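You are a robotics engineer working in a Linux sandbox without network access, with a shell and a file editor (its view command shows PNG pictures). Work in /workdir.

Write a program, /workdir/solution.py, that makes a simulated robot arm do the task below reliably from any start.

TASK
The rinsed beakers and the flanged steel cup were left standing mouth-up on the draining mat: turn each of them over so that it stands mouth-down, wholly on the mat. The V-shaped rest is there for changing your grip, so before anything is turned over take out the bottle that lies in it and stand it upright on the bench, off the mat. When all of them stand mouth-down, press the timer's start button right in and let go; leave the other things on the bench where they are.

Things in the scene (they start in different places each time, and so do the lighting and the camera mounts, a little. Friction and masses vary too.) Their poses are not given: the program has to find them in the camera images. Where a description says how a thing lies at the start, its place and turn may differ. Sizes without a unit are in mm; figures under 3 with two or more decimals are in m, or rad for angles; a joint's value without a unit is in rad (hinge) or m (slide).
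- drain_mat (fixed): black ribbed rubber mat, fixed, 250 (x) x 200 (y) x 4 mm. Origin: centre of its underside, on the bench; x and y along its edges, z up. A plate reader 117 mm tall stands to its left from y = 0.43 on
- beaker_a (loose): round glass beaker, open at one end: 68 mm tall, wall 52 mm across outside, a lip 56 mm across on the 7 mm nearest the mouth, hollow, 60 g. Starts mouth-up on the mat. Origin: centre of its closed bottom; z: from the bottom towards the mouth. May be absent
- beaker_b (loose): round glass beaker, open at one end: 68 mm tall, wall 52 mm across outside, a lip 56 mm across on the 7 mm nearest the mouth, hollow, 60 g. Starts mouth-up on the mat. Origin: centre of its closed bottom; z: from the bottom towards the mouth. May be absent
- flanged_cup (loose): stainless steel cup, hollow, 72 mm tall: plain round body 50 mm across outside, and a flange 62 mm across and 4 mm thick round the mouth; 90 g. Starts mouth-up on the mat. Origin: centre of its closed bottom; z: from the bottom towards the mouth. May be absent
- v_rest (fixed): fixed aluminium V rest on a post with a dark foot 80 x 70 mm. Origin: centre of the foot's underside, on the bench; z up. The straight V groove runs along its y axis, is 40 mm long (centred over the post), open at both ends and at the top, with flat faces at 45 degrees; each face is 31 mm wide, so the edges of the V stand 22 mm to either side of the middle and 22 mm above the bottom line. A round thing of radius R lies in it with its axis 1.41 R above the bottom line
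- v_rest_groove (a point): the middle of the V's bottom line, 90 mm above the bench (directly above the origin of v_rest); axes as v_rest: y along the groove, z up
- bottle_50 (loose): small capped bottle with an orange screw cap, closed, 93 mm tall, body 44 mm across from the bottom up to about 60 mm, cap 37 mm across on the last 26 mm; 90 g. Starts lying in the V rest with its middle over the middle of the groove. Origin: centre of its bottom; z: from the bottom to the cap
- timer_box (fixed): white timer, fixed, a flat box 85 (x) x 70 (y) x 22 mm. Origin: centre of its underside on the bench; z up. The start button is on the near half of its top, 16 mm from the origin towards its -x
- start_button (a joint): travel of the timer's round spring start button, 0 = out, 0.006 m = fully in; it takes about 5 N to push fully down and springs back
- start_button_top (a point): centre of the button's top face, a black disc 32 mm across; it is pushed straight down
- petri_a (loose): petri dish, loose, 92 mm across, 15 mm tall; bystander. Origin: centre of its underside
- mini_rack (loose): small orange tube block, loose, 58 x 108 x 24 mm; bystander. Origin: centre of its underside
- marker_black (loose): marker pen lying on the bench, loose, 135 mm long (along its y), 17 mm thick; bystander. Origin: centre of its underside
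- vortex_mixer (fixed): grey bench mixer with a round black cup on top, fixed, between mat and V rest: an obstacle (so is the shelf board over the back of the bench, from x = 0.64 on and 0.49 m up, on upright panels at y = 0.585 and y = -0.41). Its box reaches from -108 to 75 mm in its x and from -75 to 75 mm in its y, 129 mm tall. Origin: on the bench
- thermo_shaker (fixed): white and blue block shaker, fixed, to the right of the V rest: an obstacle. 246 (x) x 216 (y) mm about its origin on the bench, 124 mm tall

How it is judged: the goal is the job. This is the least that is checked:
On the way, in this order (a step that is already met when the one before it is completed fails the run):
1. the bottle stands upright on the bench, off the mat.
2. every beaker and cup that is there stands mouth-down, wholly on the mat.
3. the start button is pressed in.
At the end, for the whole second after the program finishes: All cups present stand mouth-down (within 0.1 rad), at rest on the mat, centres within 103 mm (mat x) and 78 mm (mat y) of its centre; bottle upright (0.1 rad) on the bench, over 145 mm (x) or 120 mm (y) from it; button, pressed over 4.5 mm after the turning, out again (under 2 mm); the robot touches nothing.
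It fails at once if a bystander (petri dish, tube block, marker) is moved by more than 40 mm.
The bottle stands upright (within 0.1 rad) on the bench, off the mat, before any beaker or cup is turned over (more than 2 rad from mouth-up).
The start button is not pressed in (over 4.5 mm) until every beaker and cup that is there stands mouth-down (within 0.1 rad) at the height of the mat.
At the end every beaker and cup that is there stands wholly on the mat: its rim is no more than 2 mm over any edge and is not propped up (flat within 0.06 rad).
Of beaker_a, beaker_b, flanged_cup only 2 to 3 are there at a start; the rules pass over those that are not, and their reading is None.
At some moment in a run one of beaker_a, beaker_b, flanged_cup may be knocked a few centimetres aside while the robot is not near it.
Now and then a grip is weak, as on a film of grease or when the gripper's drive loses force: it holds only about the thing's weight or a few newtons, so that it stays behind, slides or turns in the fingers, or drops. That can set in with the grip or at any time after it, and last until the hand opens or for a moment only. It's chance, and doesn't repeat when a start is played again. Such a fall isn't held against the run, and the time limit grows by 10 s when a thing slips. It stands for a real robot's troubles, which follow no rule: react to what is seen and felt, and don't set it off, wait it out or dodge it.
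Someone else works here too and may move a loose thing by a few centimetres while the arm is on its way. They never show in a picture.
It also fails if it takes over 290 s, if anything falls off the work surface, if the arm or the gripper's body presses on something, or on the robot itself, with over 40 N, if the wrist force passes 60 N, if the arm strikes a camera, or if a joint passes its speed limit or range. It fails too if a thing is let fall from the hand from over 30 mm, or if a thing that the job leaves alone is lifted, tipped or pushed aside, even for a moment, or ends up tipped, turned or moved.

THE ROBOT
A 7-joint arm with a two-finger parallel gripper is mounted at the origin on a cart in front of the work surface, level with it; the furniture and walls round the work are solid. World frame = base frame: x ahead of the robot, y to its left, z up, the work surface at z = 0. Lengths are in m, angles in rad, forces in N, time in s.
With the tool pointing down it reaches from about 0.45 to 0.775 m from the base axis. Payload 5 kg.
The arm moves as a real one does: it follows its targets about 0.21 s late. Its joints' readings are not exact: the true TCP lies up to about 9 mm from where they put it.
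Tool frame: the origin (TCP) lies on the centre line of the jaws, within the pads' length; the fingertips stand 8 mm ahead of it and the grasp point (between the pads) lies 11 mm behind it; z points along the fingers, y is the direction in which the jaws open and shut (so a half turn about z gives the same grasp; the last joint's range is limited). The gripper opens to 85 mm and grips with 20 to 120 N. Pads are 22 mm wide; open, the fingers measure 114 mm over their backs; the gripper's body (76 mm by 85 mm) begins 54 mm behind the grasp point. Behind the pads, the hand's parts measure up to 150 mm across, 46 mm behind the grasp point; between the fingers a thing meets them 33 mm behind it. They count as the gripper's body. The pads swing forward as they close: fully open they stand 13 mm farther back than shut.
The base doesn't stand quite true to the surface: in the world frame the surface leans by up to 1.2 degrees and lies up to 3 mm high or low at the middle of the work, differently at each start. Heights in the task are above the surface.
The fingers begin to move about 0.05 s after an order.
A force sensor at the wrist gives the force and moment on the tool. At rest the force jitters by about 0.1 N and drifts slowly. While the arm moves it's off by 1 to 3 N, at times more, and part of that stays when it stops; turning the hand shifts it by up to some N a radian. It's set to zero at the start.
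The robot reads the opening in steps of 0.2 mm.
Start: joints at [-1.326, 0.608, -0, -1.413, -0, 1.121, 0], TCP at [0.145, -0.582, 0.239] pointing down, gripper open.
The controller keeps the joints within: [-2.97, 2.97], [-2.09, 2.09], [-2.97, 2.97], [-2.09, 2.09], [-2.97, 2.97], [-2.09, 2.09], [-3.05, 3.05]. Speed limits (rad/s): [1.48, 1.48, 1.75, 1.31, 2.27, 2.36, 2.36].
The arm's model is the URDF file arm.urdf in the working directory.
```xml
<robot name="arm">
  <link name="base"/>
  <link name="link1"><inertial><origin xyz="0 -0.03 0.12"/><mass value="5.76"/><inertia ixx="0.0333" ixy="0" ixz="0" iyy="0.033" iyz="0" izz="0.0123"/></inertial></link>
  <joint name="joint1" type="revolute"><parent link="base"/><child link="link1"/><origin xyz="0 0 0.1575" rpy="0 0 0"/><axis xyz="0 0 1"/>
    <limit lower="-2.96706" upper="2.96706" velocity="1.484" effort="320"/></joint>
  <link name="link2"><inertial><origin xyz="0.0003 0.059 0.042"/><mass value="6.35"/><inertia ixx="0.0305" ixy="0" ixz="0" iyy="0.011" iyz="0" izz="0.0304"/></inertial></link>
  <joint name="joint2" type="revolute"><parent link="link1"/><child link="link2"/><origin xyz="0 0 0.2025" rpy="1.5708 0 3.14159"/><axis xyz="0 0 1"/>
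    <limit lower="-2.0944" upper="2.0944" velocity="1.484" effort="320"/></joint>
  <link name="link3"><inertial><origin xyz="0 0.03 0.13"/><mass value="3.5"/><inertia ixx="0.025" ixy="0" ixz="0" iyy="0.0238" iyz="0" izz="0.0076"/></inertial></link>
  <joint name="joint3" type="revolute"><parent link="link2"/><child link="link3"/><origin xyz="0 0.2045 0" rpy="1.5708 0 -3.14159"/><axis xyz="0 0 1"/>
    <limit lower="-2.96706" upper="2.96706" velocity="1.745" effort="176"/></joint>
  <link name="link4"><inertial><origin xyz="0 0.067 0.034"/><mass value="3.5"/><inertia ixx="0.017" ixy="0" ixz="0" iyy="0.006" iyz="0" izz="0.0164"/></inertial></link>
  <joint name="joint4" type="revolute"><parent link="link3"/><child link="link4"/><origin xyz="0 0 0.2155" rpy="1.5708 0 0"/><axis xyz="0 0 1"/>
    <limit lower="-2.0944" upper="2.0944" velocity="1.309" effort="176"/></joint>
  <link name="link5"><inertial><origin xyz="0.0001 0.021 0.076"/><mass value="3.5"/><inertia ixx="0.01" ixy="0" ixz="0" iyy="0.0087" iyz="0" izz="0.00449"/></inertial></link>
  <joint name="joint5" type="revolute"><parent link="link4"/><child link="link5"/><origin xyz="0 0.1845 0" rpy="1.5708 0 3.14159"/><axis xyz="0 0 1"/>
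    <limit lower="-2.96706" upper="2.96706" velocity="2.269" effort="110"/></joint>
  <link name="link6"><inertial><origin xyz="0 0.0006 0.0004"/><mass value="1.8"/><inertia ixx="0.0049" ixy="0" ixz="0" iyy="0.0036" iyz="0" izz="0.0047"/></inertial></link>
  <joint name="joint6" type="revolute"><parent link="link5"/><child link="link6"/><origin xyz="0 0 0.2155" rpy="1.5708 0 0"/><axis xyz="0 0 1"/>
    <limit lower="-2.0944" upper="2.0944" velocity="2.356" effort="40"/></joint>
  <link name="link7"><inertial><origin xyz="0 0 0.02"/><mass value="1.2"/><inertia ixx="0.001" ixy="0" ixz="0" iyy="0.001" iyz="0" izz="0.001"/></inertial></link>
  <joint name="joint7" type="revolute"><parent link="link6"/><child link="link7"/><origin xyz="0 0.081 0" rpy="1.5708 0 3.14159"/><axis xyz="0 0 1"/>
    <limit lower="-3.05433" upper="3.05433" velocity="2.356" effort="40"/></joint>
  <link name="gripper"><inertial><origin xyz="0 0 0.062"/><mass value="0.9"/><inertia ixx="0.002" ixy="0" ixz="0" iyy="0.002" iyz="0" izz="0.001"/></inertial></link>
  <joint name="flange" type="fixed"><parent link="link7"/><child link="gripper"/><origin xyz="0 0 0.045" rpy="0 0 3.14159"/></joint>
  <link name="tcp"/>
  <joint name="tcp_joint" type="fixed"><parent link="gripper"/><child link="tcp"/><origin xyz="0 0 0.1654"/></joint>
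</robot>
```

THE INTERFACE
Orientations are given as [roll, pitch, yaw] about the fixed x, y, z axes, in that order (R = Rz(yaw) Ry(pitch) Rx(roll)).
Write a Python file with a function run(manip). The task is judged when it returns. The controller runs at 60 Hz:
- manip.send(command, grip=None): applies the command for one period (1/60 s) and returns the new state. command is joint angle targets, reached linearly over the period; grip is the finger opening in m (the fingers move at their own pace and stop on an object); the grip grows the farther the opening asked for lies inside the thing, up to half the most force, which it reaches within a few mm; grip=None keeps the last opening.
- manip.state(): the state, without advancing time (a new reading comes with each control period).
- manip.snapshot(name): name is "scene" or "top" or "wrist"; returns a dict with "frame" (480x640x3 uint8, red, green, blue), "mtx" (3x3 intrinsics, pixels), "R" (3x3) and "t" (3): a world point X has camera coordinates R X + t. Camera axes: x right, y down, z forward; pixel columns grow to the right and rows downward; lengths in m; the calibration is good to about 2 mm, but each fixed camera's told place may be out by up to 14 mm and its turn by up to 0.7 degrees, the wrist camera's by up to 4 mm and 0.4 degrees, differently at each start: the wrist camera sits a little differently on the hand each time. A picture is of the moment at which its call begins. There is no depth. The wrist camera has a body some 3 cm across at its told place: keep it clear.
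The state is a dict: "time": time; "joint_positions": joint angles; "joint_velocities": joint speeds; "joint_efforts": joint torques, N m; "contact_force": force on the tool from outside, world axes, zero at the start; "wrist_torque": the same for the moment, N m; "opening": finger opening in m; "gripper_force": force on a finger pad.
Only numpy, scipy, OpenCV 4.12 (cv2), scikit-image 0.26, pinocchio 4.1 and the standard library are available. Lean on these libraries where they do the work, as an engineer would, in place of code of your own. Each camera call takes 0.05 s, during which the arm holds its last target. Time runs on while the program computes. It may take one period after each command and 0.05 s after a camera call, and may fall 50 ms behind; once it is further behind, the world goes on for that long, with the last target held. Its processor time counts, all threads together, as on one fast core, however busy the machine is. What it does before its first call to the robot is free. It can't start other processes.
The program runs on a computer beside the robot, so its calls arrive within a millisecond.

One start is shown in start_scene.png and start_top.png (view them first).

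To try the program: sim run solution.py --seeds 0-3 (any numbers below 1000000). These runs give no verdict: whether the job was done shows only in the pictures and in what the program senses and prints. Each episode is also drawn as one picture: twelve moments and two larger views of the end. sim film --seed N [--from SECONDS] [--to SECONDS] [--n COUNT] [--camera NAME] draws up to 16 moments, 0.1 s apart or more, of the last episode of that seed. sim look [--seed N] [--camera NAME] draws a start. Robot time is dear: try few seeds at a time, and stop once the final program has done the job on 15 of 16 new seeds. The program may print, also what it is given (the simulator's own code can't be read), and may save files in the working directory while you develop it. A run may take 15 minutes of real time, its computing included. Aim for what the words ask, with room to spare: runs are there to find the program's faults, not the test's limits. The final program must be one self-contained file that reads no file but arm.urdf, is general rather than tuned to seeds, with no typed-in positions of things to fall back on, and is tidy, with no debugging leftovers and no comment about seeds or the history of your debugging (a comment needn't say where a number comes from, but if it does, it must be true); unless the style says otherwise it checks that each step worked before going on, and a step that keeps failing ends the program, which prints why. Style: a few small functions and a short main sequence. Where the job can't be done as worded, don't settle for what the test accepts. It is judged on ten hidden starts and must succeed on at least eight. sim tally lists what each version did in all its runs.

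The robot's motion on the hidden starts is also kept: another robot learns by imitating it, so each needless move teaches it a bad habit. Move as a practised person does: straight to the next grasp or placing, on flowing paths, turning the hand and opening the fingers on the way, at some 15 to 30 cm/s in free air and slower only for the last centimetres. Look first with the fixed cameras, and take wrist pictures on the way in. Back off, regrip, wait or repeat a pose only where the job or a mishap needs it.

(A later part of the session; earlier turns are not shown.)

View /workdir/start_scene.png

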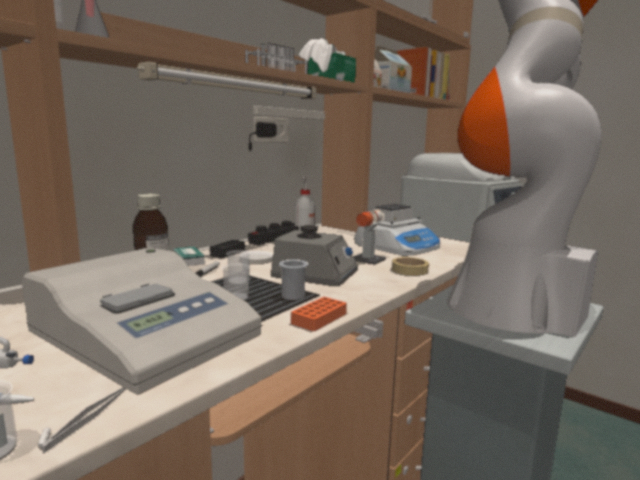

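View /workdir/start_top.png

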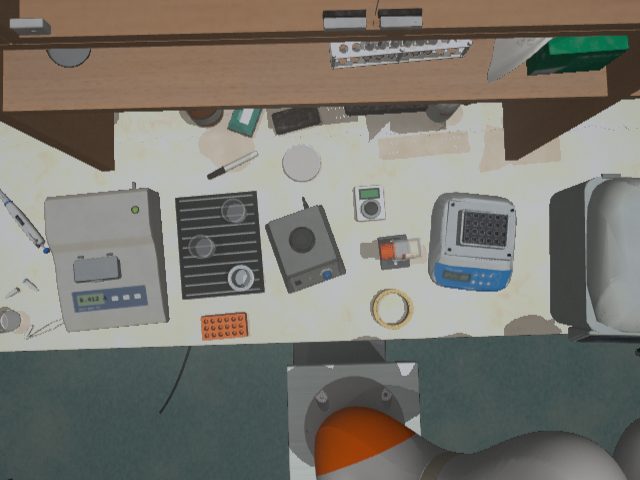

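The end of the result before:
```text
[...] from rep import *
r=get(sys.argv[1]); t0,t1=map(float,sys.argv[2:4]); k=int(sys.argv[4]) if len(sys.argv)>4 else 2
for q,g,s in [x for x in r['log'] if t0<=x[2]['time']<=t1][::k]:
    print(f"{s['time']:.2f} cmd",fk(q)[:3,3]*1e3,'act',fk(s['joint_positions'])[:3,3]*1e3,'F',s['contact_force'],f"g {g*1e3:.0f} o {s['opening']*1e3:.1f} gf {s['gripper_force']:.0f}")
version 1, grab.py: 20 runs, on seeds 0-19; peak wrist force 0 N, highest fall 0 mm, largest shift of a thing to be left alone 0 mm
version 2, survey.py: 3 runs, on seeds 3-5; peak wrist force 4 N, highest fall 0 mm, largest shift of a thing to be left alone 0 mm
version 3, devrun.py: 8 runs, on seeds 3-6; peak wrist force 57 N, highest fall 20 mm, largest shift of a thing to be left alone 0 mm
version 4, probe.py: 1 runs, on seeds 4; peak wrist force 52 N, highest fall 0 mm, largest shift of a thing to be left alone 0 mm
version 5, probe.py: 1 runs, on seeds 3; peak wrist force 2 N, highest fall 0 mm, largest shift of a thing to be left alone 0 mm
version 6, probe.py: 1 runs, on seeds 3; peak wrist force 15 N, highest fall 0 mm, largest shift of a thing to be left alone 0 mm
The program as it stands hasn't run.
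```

```bash
cd /workdir && cat -n solution.py | sed -n 790,900p; cat dev.py t_plan.py; ls data | head -50
```

```bash
cd /workdir && for i in 8963 5132; do python rep.py $i; done
```

```text
   790	
   791	
   792	def put_right(arm, bench, item):
   793	    """Take the item and put it down until it stands as it should."""
   794	    home, mishaps = item.place, 0
   795	    for _ in range(10):
   796	        try:
   797	            if item.lost:
   798	                search(arm, bench, item)
   799	            if not arm.load:
   800	                if bench.done(item):
   801	                    return
   802	                pick(arm, bench, item, home)
   803	            put_down(arm, bench, item, home)
   804	        except Mishap as why:
   805	            print(f"{item.shape.name}: {why}")
   806	            mishaps += 1
   807	            if mishaps == 5:
   808	                break
   809	    raise Mishap(f"the {item.shape.name} could not be put right")
   810	
   811	
   812	def press_button(arm, bench):
   813	    """Press the button, unless a cup is seen to be out of place; returns whether all is done."""
   814	    def all_stand():
   815	        bench.track()
   816	        return all(bench.done(cup) for cup in bench.cups)
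   817	
   818	    planned = (bench.timer.pose @ [*BUTTON, 1])[:3]
   819	    tool = aim(arm, bench, planned, 0.008)
   820	    arm.travel(hover(tool), bench.obstacles(), 0)
   821	    bench.refit(arm.look(), bench.timer, TIMER)
   822	    if not all_stand():
   823	        return False
   824	    arm.enter(moved(tool, (bench.timer.pose @ [*BUTTON, 1])[:3] - planned + 0.005 * Z))
   825	    pressed = arm.press_down(0.02, 9)
   826	    arm.follow([knot(moved(arm.tool, s * Z)) for s in (0, 0.025, 0.05)], 0.7, 0.1)
   827	    arm.inside = False
   828	    return all_stand() and pressed
   829	
   830	
   831	def run(manip):
   832	    try:
   833	        arm, bench = Arm(manip), Bench(manip)
   834	        for _ in range(3):
   835	            for item in (bench.bottle, *sorted(bench.cups, key=lambda cup: cup.place[1])):
   836	                put_right(arm, bench, item)
   837	            if press_button(arm, bench):
   838	                return
   839	        print("stopped: the button could not be pressed with all the cups in place")
   840	    except Mishap as why:
   841	        print(f"stopped: {why}")
import cv2, numpy as np
def draw(view,shape,T,im,col=(0,0,255),k=1,off=(0,0)):
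    o=shape.outline((view.eye-T[:3,3])@T[:3,:3])
    for u in view.pixels(o[:,:3]@T[:3,:3].T+T[:3,3]):
        if np.isfinite(u).all() and abs(u).max()<5000: cv2.circle(im,tuple(np.round((u-off+.5)*k-.5).astype(int).tolist()),1,col,-1)
def sheet(ims,n,f):
    ims=list(ims)
    while len(ims)%n: ims.append(0*ims[0])
    cv2.imwrite(f,np.vstack([np.hstack(ims[i:i+n]) for i in range(0,len(ims),n)]))
# offline: real top pictures, kinematic stand-in for the arm; checks survey, plans and clearances
from common import load
from dev import *
import solution as S
from solution import *
import time,sys
np.set_printoptions(precision=3,suppress=True,linewidth=170)
class Fake:
    def __init__(s,d): s.d=d; s.q=np.array(d['state']['joint_positions']); s.t=0; s.o=.085; s.log=[]
    def snapshot(s,n): return s.d[n]
    def state(s): return dict(time=s.t,joint_positions=s.q,contact_force=np.zeros(3),opening=s.o,gripper_force=50)
    def send(s,q,g): s.q=q; s.o=g+.01; s.t+=1/60; s.log.append(q); return s.state()
def trial(d,edit=None,verbose=True):
    m=Fake(d); arm,b=Arm(m),Bench(m)
    if edit: edit(b)
    worst=[]
    def trav(goal,things,tag):
        m.log=[]; t=time.process_time(); t0=m.t; arm.travel(goal,things); c=time.process_time()-t
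        qs=np.array(m.log); load=[(*(inv(arm.grip) @ [0, 0, s * (arm.load.shape.height / 2 - 0.018), 1])[:3],arm.load.shape.wide/2 + 0.004) for s in (-1, 1)] if arm.load else ()
        P=np.array([fk(q)[:3,3] for q in qs]); far=norm(P-P[0],axis=1)>.05
        per=[(clearances(qs[far],arm.opening+.01*bool(arm.load),[th],load).min(),th.shape.name) for th in things]
        w=min(per); worst.append((round(w[0]*1e3),w[1],tag))
        if verbose: print(f'     {tag:6s} cpu {c:.2f} {m.t-t0:.1f}s len {norm(np.diff(P,axis=0),axis=1).sum():.2f} direct {norm(P[0]-P[-1]):.2f} zmax {P[:,2].max():.2f} clear {w[0]*1e3:.0f} {w[1]} slack {slack(qs).min():.2f}',end='')
    def desc(T,item):
        r=clearances(joints(T[None]),item.shape.wide+PLAY,b.obstacles(item,b.support(T[:3,3]))).min(); worst.append((round(r*1e3),'goal',''))
        if verbose: print(f'  | at {T[:3,3]} az {np.degrees(np.arctan2(-T[1,2],-T[0,2])):.0f} tilt {np.degrees(np.arccos(-T[2,2])):.0f} roll {np.degrees(np.arcsin(T[2,1])):.0f} q7 {joints(T[None])[0,6]:.1f} room {r*1e3:.0f}')
    for item in [b.bottle]+sorted(b.cups,key=lambda c:c.place[1]):
        home=item.place
        for k in range(3):
            if b.done(item): break
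            arm.opening=item.shape.wide+PLAY
            g=plan_pick(arm,b,item,home); trav(hover(item.pose@g),b.obstacles(),'pick'); arm.enter(item.pose@g); desc(item.pose@g,item)
            arm.load,arm.grip=item,g; arm.opening=item.shape.wide-.01
            p=plan_place(arm,b,item,home); trav(hover(p@g),b.obstacles(item),'place'); arm.enter(p@g); desc(p@g,item)
            item.pose=pose(p[:3,3]) if p[2,2]>.9 else lying(p[:3,3],p[:3,2]); arm.load=None
    print(f'total {m.t:.0f}s',b.rest.place[:2],round(np.arctan2(b.rest.pose[1,0],b.rest.pose[0,0]),2),len(b.cups),sorted(worst)[:3])
if __name__=='__main__':
  for d in load()[int(sys.argv[1]):int(sys.argv[2])]:
    try: trial(d,verbose=len(sys.argv)>3)
    except Mishap as e: print('MISHAP',e)
heavy.pkl
probe.pkl
probe0.pkl
run_2367.pkl
run_2804.pkl
run_5132.pkl
run_8963.pkl
s_1799217707.794.pkl
s_1799217707.999.pkl
s_1799217708.095.pkl
s_1799217708.116.pkl
s_1799217759.971.pkl
s_1799217761.435.pkl
s_1799217763.637.pkl
s_1799217763.716.pkl
s_1799217769.845.pkl
s_1799217770.784.pkl
s_1799217772.462.pkl
s_1799217772.599.pkl
s_1799217777.819.pkl
s_1799217779.911.pkl
s_1799217780.631.pkl
s_1799217781.596.pkl
s_1799217787.060.pkl
s_1799217788.101.pkl
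s_1799217788.817.pkl
s_1799217789.643.pkl
survey_4377.pkl
survey_4719.pkl
```

```text
  3.24    #2 wrist V rest 0.62 d [ 3.   4.1 -0.5] rot [ 0.  -0.  -0.3] at [440.6 -55.8  -0.5]
  3.24    #2 wrist bottle 0.74 d [-1.5  2.6  2.5] rot [ 0. -0.  0.] at [439.1 -53.3 123.1]
  4.56 pick out 
  7.22 check_grip out False
  7.22    #3 wrist bottle 0.58 d [ 5.2 -4.  -2.9] rot [-2.6 -2.7  0.2] at [ 621.8 -127.4  117.5]
  7.71 check_grip out True
  7.71    #4 wrist bottle 0.58 d [ 0.2 -0.  -0.4] rot [0.1 0.1 0. ] at [ 628.2 -133.3  112.6]
  9.31 press_down out True
  9.61 put_down out 
  9.61    #5 wrist bottle 0.72 d [-3.8  1.6  4.8] rot [0. 0. 0.] at [ 659.2 -164.2   52.5]
 12.01    #7 top steel cup 0.49 d [ 44.8 -26.7   0. ] rot [0. 0. 0.] at [405.7 227.   39.5]
 12.01    #7 top beaker 0.57 d [-2.2  1.6  0. ] rot [0. 0. 0.] at [446.1 350.1  39.5]
 12.01    #7 top beaker 0.61 d [0.5 0.5 0. ] rot [0. 0. 0.] at [534.8 249.7  39.5]
 12.01    #6 wrist beaker 0.65 d [1.8 6.3 2.6] rot [0. 0. 0.] at [536.6 256.   42. ]
 12.01    #6 wrist steel cup 0.45 d [ 2.3  8.1 -5.6] rot [0. 0. 0.] at [537.  257.8  33.9]
 13.47 pick out 
 16.08 check_grip out True
 16.08    #8 wrist beaker 0.62 d [ 0.1 -0.3  0.2] rot [ 1.2  0.  -0. ] at [440.3 -86.  216.3]
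 16.08    #8 wrist empty V 0.74 d [-2.2 -0.4 -1.3] rot [ 0.  0. -0.] at [438.3 -56.2  -1.9]
 17.52 press_down out True
 17.82 put_down out 
 17.82    #9 wrist beaker 0.64 d [-1.5 -0.1  1.4] rot [ 0. -0.  0.] at [436.8 -56.4 124.5]
 17.82    #10 top steel cup 0.69 d [-0.3  0.   0. ] rot [0. 0. 0.] at [362.3 260.1  42. ]
 17.82    #10 top beaker 0.64 d [ 2.2 -1.6  0. ] rot [0. 0. 0.] at [450.1 354.9  42. ]
 19.67    #11 wrist V rest 0.62 d [1.9 1.  1.9] rot [ 0.  0. -0.] at [440.2 -55.2   0.1]
 19.67    #11 wrist beaker 0.57 d [-2.4 -0.2 -1.1] rot [ 0. -0.  0.] at [437.8 -55.4 125.8]
 20.98 pick out 
 23.48 check_grip out True
 23.48    #12 wrist beaker 0.57 d [ 0.4  0.3 -0.3] rot [-0.5 -0.1  0. ] at [516.3 302.  125.6]
 24.93 press_down out True
 25.23 put_down out 
 25.23    #13 wrist beaker 0.53 d [ 0.2 -1.9 -4.3] rot [0. 0. 0.] at [532.6 261.8  36.1]
 26.77    #15 top steel cup 0.69 d [-0.  0.  0.] rot [0. 0. 0.] at [362.3 260.1  42. ]
 26.77    #15 top beaker 0.64 d [ 0.2 -0.   0. ] rot [0. 0. 0.] at [450.3 354.9  42. ]
 26.77    #15 top beaker 0.65 d [-0.6  3.8  0. ] rot [0. 0. 0.] at [532.  265.5  36.1]
 26.77    #14 wrist beaker 0.55 d [ 0.5  3.6 -6.4] rot [0. 0. 0.] at [362.8 263.7  35.6]
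 26.77    #14 wrist steel cup 0.68 d [-0.2  1.5 -3.6] rot [0. 0. 0.] at [362.1 261.6  38.5]
 28.19 pick out 
 30.71 check_grip out True
 30.71    #16 wrist steel cup 0.51 d [-0.1 -0.6 -0.3] rot [-0.7 -0.   0. ] at [435.4 -76.9 217.6]
 30.71    #16 wrist steel cup 0.51 d [ 0.  -0.5 -0.2] rot [-0.1 -0.   0. ] at [435.6 -76.8 217.6]
 30.71    #16 wrist empty V 0.75 d [-1.6 -0.9 -1.6] rot [ 0.  0. -0.] at [438.6 -56.2  -1.5]
 31.92 press_down out True
 32.18 put_down out 
 32.18    #17 wrist steel cup 0.54 d [-1.7 -1.2 -2.4] rot [ 0.  0. -0.] at [437.  -57.6 132.1]
 32.18    #18 top beaker 0.64 d [0. 0. 0.] rot [0. 0. 0.] at [450.1 356.4  38.5]
 32.18    #18 top beaker 0.65 d [ 0.1 -0.1  0. ] rot [0. 0. 0.] at [531.9 266.9  32.5]
 33.99    #19 wrist V rest 0.62 d [1.5 0.5 0.6] rot [ 0.  0. -0.] at [440.2 -55.6  -0.9]
 33.99    #19 wrist steel cup 0.68 d [-3.4 -2.7 -1.2] rot [ 0. -0.  0.] at [436.8 -58.4 131.1]
 35.29 pick out 
 37.89 check_grip out True
 37.89    #20 wrist steel cup 0.61 d [-1.2  2.1  1. ] rot [ 0.4  0.4 -0. ] at [342.6 293.  123.9]
 39.42 press_down out True
 39.69 put_down out 
 39.69    #21 wrist steel cup 0.61 d [-2.6  1.   0.4] rot [0. 0. 0.] at [369.6 265.3  38. ]
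 43.39    #23 top steel cup 0.46 d [12.6 31.   0. ] rot [0. 0. 0.] at [382.2 296.3  38. ]
 43.39    #23 top beaker 0.63 d [-0.1  0.2  0. ] rot [0. 0. 0.] at [449.9 356.6  38.5]
 43.39    #23 top beaker 0.38 d [16.3 44.9  0. ] rot [0. 0. 0.] at [548.1 311.9  32.5]
 43.39    #22 wrist beaker 0.61 d [-0.1 -6.9 -1.5] rot [0. 0. 0.] at [449.8 349.6  37. ]
 43.39    #22 wrist steel cup 0.49 d [-0.  -4.4 -6.9] rot [0. 0. 0.] at [449.9 352.1  31.6]
 44.83 pick out 
 47.52 check_grip out True
 47.52    #24 wrist beaker 0.60 d [ 1.  -1.1 -0.2] rot [1.  0.1 0.1] at [443.3 -85.3 209.7]
 47.52    #24 wrist empty V 0.72 d [-2.3 -0.3 -1.5] rot [ 0.  0. -0.] at [437.9 -55.9  -2.4]
 48.72 press_down out True
 49.02 put_down out 
 49.02    #25 wrist beaker 0.60 d [-0.5 -1.3 -0.9] rot [ 0. -0.  0.] at [437.4 -57.3 125.2]
 49.02    #26 top steel cup 0.61 d [-18.5  45.    0. ] rot [0. 0. 0.] at [351.  303.4  36.5]
 49.02    #26 top beaker 0.64 d [0.  0.2 0. ] rot [0. 0. 0.] at [531.8 260.3  31. ]
 50.95    #27 wrist V rest 0.48 d [-0.7 -8.2 -8.5] rot [ 0.  0. -0.] at [437.2 -64.1 -10.8]
 50.95    #27 wrist beaker 0.56 d [-2.7 -0.9  0.7] rot [ 0. -0.  0.] at [434.6 -65.  116.6]
 52.35 pick out 
 54.62 check_grip out False
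 54.62    #28 wrist beaker 0.48 d [-2.  -7.2  2.7] rot [-0.5  0.  -0. ] at [463.7 297.  124.6]
 54.62    #28 wrist beaker 0.44 d [-0.5 -7.7  8.6] rot [-1.  0. -0.] at [465.2 296.4 130.5]
 55.21 check_grip out False
 55.21    #29 wrist beaker 0.46 d [1.  0.6 7.1] rot [ 4.1 -0.5  0.1] at [465.6 311.3 117.2]
 55.21    #29 wrist beaker 0.45 d [-0.   0.1  3.2] rot [-5.   0.6 -0.1] at [465.  314.2 111.6]
 55.82 check_grip out False
 55.82    #30 wrist beaker 0.48 d [-0.5  2.7 -4.8] rot [ 2.2 -0.3  0. ] at [464.1 318.3 108.1]
 55.82    #30 wrist beaker 0.47 d [-0.3 -2.1 -3.9] rot [-5.2  0.8 -0.1] at [464.3 313.6 108.9]
 57.29 press_down out True
 57.59 put_down out 
 57.59    #31 wrist beaker 0.44 d [-0.8 -8.  -3.1] rot [0. 0. 0.] at [470.7 349.9  32.9]
 59.74 press_button out False
 59.74    #32 wrist timer 0.72 d [-2.  -0.2  6. ] rot [ 0.  0. -0.] at [576.5 -45.8   5.5]
 59.74    #33 top steel cup 0.68 d [3.8 3.8 0. ] rot [0. 0. 0.] at [354.8 307.2  36.5]
 59.74    #33 top beaker 0.63 d [-0.5  0.8  0. ] rot [0. 0. 0.] at [470.2 350.6  32.9]
 59.74    #33 top beaker 0.64 d [-0.1 -0.1  0. ] rot [0. 0. 0.] at [531.7 260.2  31. ]
 61.80    #35 top steel cup 0.67 d [ 0. -0.  0.] rot [0. 0. 0.] at [354.8 307.2  36.5]
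 61.80    #35 top beaker 0.63 d [-0.5 -0.   0. ] rot [0. 0. 0.] at [469.7 350.6  32.9]
 61.80    #35 top beaker 0.53 d [-0.2 -0.7  0. ] rot [0. 0. 0.] at [531.6 259.5  31. ]
 61.80    #34 wrist steel cup 0.70 d [-0.2  1.5 -4. ] rot [0. 0. 0.] at [354.6 308.7  32.5]
 63.17 pick out 
 64.13 check_grip out True
 64.13    #36 wrist steel cup 0.58 d [-0.6 -1.2  2.3] rot [-1.  -0.4 -0. ] at [383.8 276.  110.9]
 65.60 press_down out True
 65.87 put_down out 
 65.87    #37 wrist steel cup 0.62 d [-1.1 -1.7  2.4] rot [0. 0. 0.] at [370.5 317.2  35.8]
 68.02    #38 wrist timer 0.74 d [-0.1 -0.1 -1.9] rot [ 0.  0. -0.] at [576.3 -45.9   3.6]
 68.02    #39 top steel cup 0.74 d [-0.3  0.9  0. ] rot [0. 0. 0.] at [370.2 318.1  35.8]
 68.02    #39 top beaker 0.64 d [0.4 0.  0. ] rot [0. 0. 0.] at [470.  352.2  28.9]
 68.02    #39 top beaker 0.65 d [ 0.  -0.6  0. ] rot [0. 0. 0.] at [531.6 261.1  27.1]
 69.50 press_down out True
 70.02 press_button out True
 70.02    #40 top steel cup 0.74 d [0.2 0.  0. ] rot [0. 0. 0.] at [370.3 318.1  35.8]
 70.02    #40 top beaker 0.63 d [ 0.1 -0.   0. ] rot [0. 0. 0.] at [470.  352.2  28.9]
 70.02    #40 top beaker 0.65 d [-0.1  0.8  0. ] rot [0. 0. 0.] at [531.5 261.9  27.1]
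peaks [(np.float64(9.36), [-6.0, 3.0, 20.0]), (np.float64(13.43), [-4.0, 7.0, 28.0]), (np.float64(17.57), [-10.0, -7.0, 28.0]), (np.float64(20.95), [9.0, 10.0, 21.0]), (np.float64(24.98), [-4.0, 1.0, 19.0]), (np.float64(28.16), [-17.0, 11.0, 27.0]), (np.float64(31.97), [-5.0, -10.0, 28.0]), (np.float64(35.24), [27.0, 9.0, 12.0]), (np.float64(39.48), [-9.0, 2.0, 28.0]), (np.float64(44.8), [1.0, -11.0, 23.0]), (np.float64(48.77), [-7.0, -4.0, 17.0]), (np.float64(52.3), [61.0, 1.0, 26.0]), (np.float64(57.34), [-8.0, -12.0, 29.0]), (np.float64(63.13), [8.0, -12.0, 28.0]), (np.float64(65.65), [-3.0, -20.0, 39.0]), (np.float64(69.55), [-12.0, -2.0, 36.0])]
  3.33    #2 wrist V rest 0.65 d [ 13.3 -13.7   6.4] rot [0.  0.  0.3] at [ 482.7 -106.     6.4]
  3.33    #2 wrist bottle 0.67 d [2.1 4.4 2.5] rot [ 0. -0.  0.] at [ 484.8 -101.6  130. ]
  4.67 pick out 
  7.35 check_grip out True
  7.35    #3 wrist bottle 0.56 d [-0.7  0.2  1.1] rot [0.4 0.4 0. ] at [ 649.6 -303.1  136.7]
  9.02 press_down out True
  9.32 put_down out 
  9.32    #4 wrist bottle 0.71 d [ 1.3  1.2 -1. ] rot [0. 0. 0.] at [ 694.5 -342.5   52.9]
 12.25    #6 top steel cup 0.67 d [ 0. -0.  0.] rot [0. 0. 0.] at [563.1 251.7  46.4]
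 12.25    #6 top beaker 0.71 d [-0.3  0.   0. ] rot [0. 0. 0.] at [395.1 257.8  46.4]
 12.25    #6 top beaker 0.62 d [0.6 0.1 0. ] rot [0. 0. 0.] at [481.1 351.9  46.4]
 12.25    #5 wrist beaker 0.50 d [ 4.9  7.2 -6.4] rot [0. 0. 0.] at [567.9 258.9  40. ]
 12.25    #5 wrist steel cup 0.67 d [ 0.8  9.6 -2.5] rot [0. 0. 0.] at [563.9 261.4  43.9]
 13.64 pick out 
 16.27 check_grip out True
 16.27    #7 wrist steel cup 0.53 d [ 1.   0.4 -3.1] rot [-4.6  0.1  0.1] at [ 484.8 -133.5  223.2]
 16.27    #7 wrist empty V 0.86 d [ 1.  -0.7 -0.7] rot [ 0. -0.  0.] at [ 483.7 -106.6    5.6]
 17.44 press_down out True
 17.71 put_down out 
 17.71    #8 wrist steel cup 0.57 d [-1.5 -0.5 -2.1] rot [ 0.  0. -0.] at [ 482.2 -107.3  138.9]
 17.71    #9 top beaker 0.67 d [ 0.3 -0.1  0. ] rot [0. 0. 0.] at [396.2 267.4  43.9]
 17.71    #9 top beaker 0.65 d [-0.9 -0.2  0. ] rot [0. 0. 0.] at [481.  361.3  43.9]
 19.54    #10 wrist V rest 0.61 d [-1.4  0.   2.2] rot [ 0. -0.  0.] at [ 482.3 -106.6    7.9]
 19.54    #10 wrist steel cup 0.73 d [ 0.3 -2.  -2.5] rot [ 0. -0.  0.] at [ 482.6 -108.6  138.4]
 20.82 pick out 
 23.43 check_grip out True
 23.43    #11 wrist steel cup 0.64 d [-0.9  2.3 -0.1] rot [ 0.3  0.2 -0. ] at [527.2 292.7 135.1]
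 24.94 press_down out True
 25.21 put_down out 
 25.21    #12 wrist steel cup 0.65 d [-0.6  2.6  0. ] rot [0. 0. 0.] at [555.  263.8  43.3]
 26.51    #14 top steel cup 0.68 d [-0.3  0.2  0. ] rot [0. 0. 0.] at [554.8 264.   43.3]
 26.51    #14 top beaker 0.67 d [-0.3 -1.1  0. ] rot [0. 0. 0.] at [395.9 266.3  43.9]
 26.51    #14 top beaker 0.64 d [0.2 0.1 0. ] rot [0. 0. 0.] at [481.2 361.4  43.9]
 26.51    #13 wrist beaker 0.63 d [-1.4  2.3 -0.1] rot [0. 0. 0.] at [394.5 268.6  43.8]
 26.51    #13 wrist steel cup 0.45 d [  1.7  -2.7 -11.3] rot [0. 0. 0.] at [397.5 263.6  32.6]
 27.94 pick out 
 30.61 check_grip out True
 30.61    #15 wrist beaker 0.65 d [ 0.4 -0.2 -0.1] rot [ 0.4 -0.  -0. ] at [ 476.3 -128.7  224.4]
 30.61    #15 wrist empty V 0.88 d [ 1.6  0.7 -2.5] rot [ 0. -0.  0.] at [ 483.9 -105.9    5.3]
 31.88 press_down out True
 32.17 put_down out 
 32.17    #16 wrist beaker 0.61 d [-1.  -0.1 -1. ] rot [ 0.  0. -0.] at [ 482.8 -106.1  132. ]
 32.17    #17 top steel cup 0.68 d [-0.1  0.1  0. ] rot [0. 0. 0.] at [553.2 266.4  43.2]
 32.17    #17 top beaker 0.65 d [ 0.  -0.2  0. ] rot [0. 0. 0.] at [479.8 363.5  43.8]
 33.96    #18 wrist V rest 0.65 d [-1.7  0.   1.3] rot [ 0. -0.  0.] at [ 482.1 -105.9    6.6]
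 33.96    #18 wrist beaker 0.54 d [1.7 1.  0.1] rot [ 0. -0.  0.] at [ 483.9 -104.9  133.5]
 35.27 pick out 
 37.96 check_grip out True
 37.96    #19 wrist beaker 0.55 d [-0.2  0.3 -0.3] rot [-0.5 -0.4  0. ] at [365.8 298.6 125.9]
 39.38 press_down out True
 39.67 put_down out 
 39.67    #20 wrist beaker 0.58 d [ 0.1  0.8 -0.5] rot [0. 0. 0.] at [394.7 273.9  42.1]
 43.50    #22 top steel cup 0.73 d [ 0.9 -0.1  0. ] rot [0. 0. 0.] at [554.1 266.3  43.2]
 43.50    #22 top beaker 0.52 d [1.1 3.  0. ] rot [0. 0. 0.] at [395.8 276.8  42.1]
 43.50    #22 top beaker 0.64 d [-0.1  0.2  0. ] rot [0. 0. 0.] at [479.7 363.6  43.8]
 43.50    #21 wrist beaker 0.66 d [-0.8 -7.4 -3. ] rot [0. 0. 0.] at [479.  356.3  40.8]
 43.50    #21 wrist steel cup 0.47 d [ -2.1  -8.2 -10.3] rot [0. 0. 0.] at [477.6 355.4  33.5]
 44.97 pick out 
 47.85 check_grip out True
 47.85    #23 wrist beaker 0.63 d [ 0.6 -0.3 -0.8] rot [0.2 0.  0. ] at [ 478.6 -134.   217.1]
 47.85    #23 wrist empty V 0.85 d [ 1.3 -0.5 -1.3] rot [ 0. -0.  0.] at [ 483.4 -106.4    5.3]
 49.12 press_down out True
 49.42 put_down out 
 49.42    #24 wrist beaker 0.56 d [ 0.5  2.6 -3.1] rot [ 0.  0. -0.] at [ 483.9 -103.9  129.6]
 49.42    #25 top steel cup 0.69 d [-0.8  0.   0. ] rot [0. 0. 0.] at [552.5 258.9  40.2]
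 49.42    #25 top beaker 0.69 d [1.4 2.5 0. ] rot [0. 0. 0.] at [395.4 269.   39.1]
 51.25    #26 wrist V rest 0.65 d [-1.   1.5  2.2] rot [ 0. -0.  0.] at [ 482.4 -104.9    7.5]
 51.25    #26 wrist beaker 0.55 d [ 1.2 -1.4 -1.3] rot [ 0. -0.  0.] at [ 483.6 -106.3  133. ]
 52.55 pick out 
 54.85 check_grip out True
 54.85    #27 wrist beaker 0.53 d [-0.6  0.   2.6] rot [-0.8  0.  -0. ] at [474.7 304.8 129.6]
 56.30 press_down out True
 56.60 put_down out 
 56.60    #28 wrist beaker 0.61 d [-0.2 -0.6  0.8] rot [0. 0. 0.] at [479.6 360.1  40.3]
 58.58    #29 wrist timer 0.71 d [1.2 1.3 2.1] rot [ 0.  0. -0.] at [591.7  -8.    8.4]
 58.58    #30 top steel cup 0.69 d [ 0.1 -0.   0. ] rot [0. 0. 0.] at [552.6 258.9  40.2]
 58.58    #30 top beaker 0.69 d [-0.1  0.1  0. ] rot [0. 0. 0.] at [395.3 269.   39.1]
 58.58    #30 top beaker 0.65 d [-1.5  0.6  0. ] rot [0. 0. 0.] at [478.1 360.7  40.3]
 60.17 press_down out True
 60.68 press_button out True
 60.68    #31 top steel cup 0.68 d [-0.1  0.   0. ] rot [0. 0. 0.] at [552.5 258.9  40.2]
 60.68    #31 top beaker 0.68 d [0.1 0.2 0. ] rot [0. 0. 0.] at [395.4 269.2  39.1]
 60.68    #31 top beaker 0.65 d [ 0.1 -0.1  0. ] rot [0. 0. 0.] at [478.2 360.7  40.3]
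peaks [(np.float64(9.05), [-3.0, 3.0, 16.0]), (np.float64(13.61), [-9.0, 10.0, 31.0]), (np.float64(17.49), [-3.0, -5.0, 21.0]), (np.float64(20.78), [11.0, 4.0, 2.0]), (np.float64(24.99), [-9.0, 6.0, 27.0]), (np.float64(27.91), [-5.0, 3.0, 19.0]), (np.float64(31.92), [-9.0, -3.0, 17.0]), (np.float64(35.24), [7.0, 6.0, 11.0]), (np.float64(39.42), [-5.0, 6.0, 27.0]), (np.float64(44.93), [-3.0, -6.0, 23.0]), (np.float64(49.17), [-7.0, -2.0, 15.0]), (np.float64(52.52), [9.0, 5.0, 12.0]), (np.float64(56.35), [-4.0, -12.0, 31.0]), (np.float64(60.22), [-7.0, -3.0, 31.0])]
```

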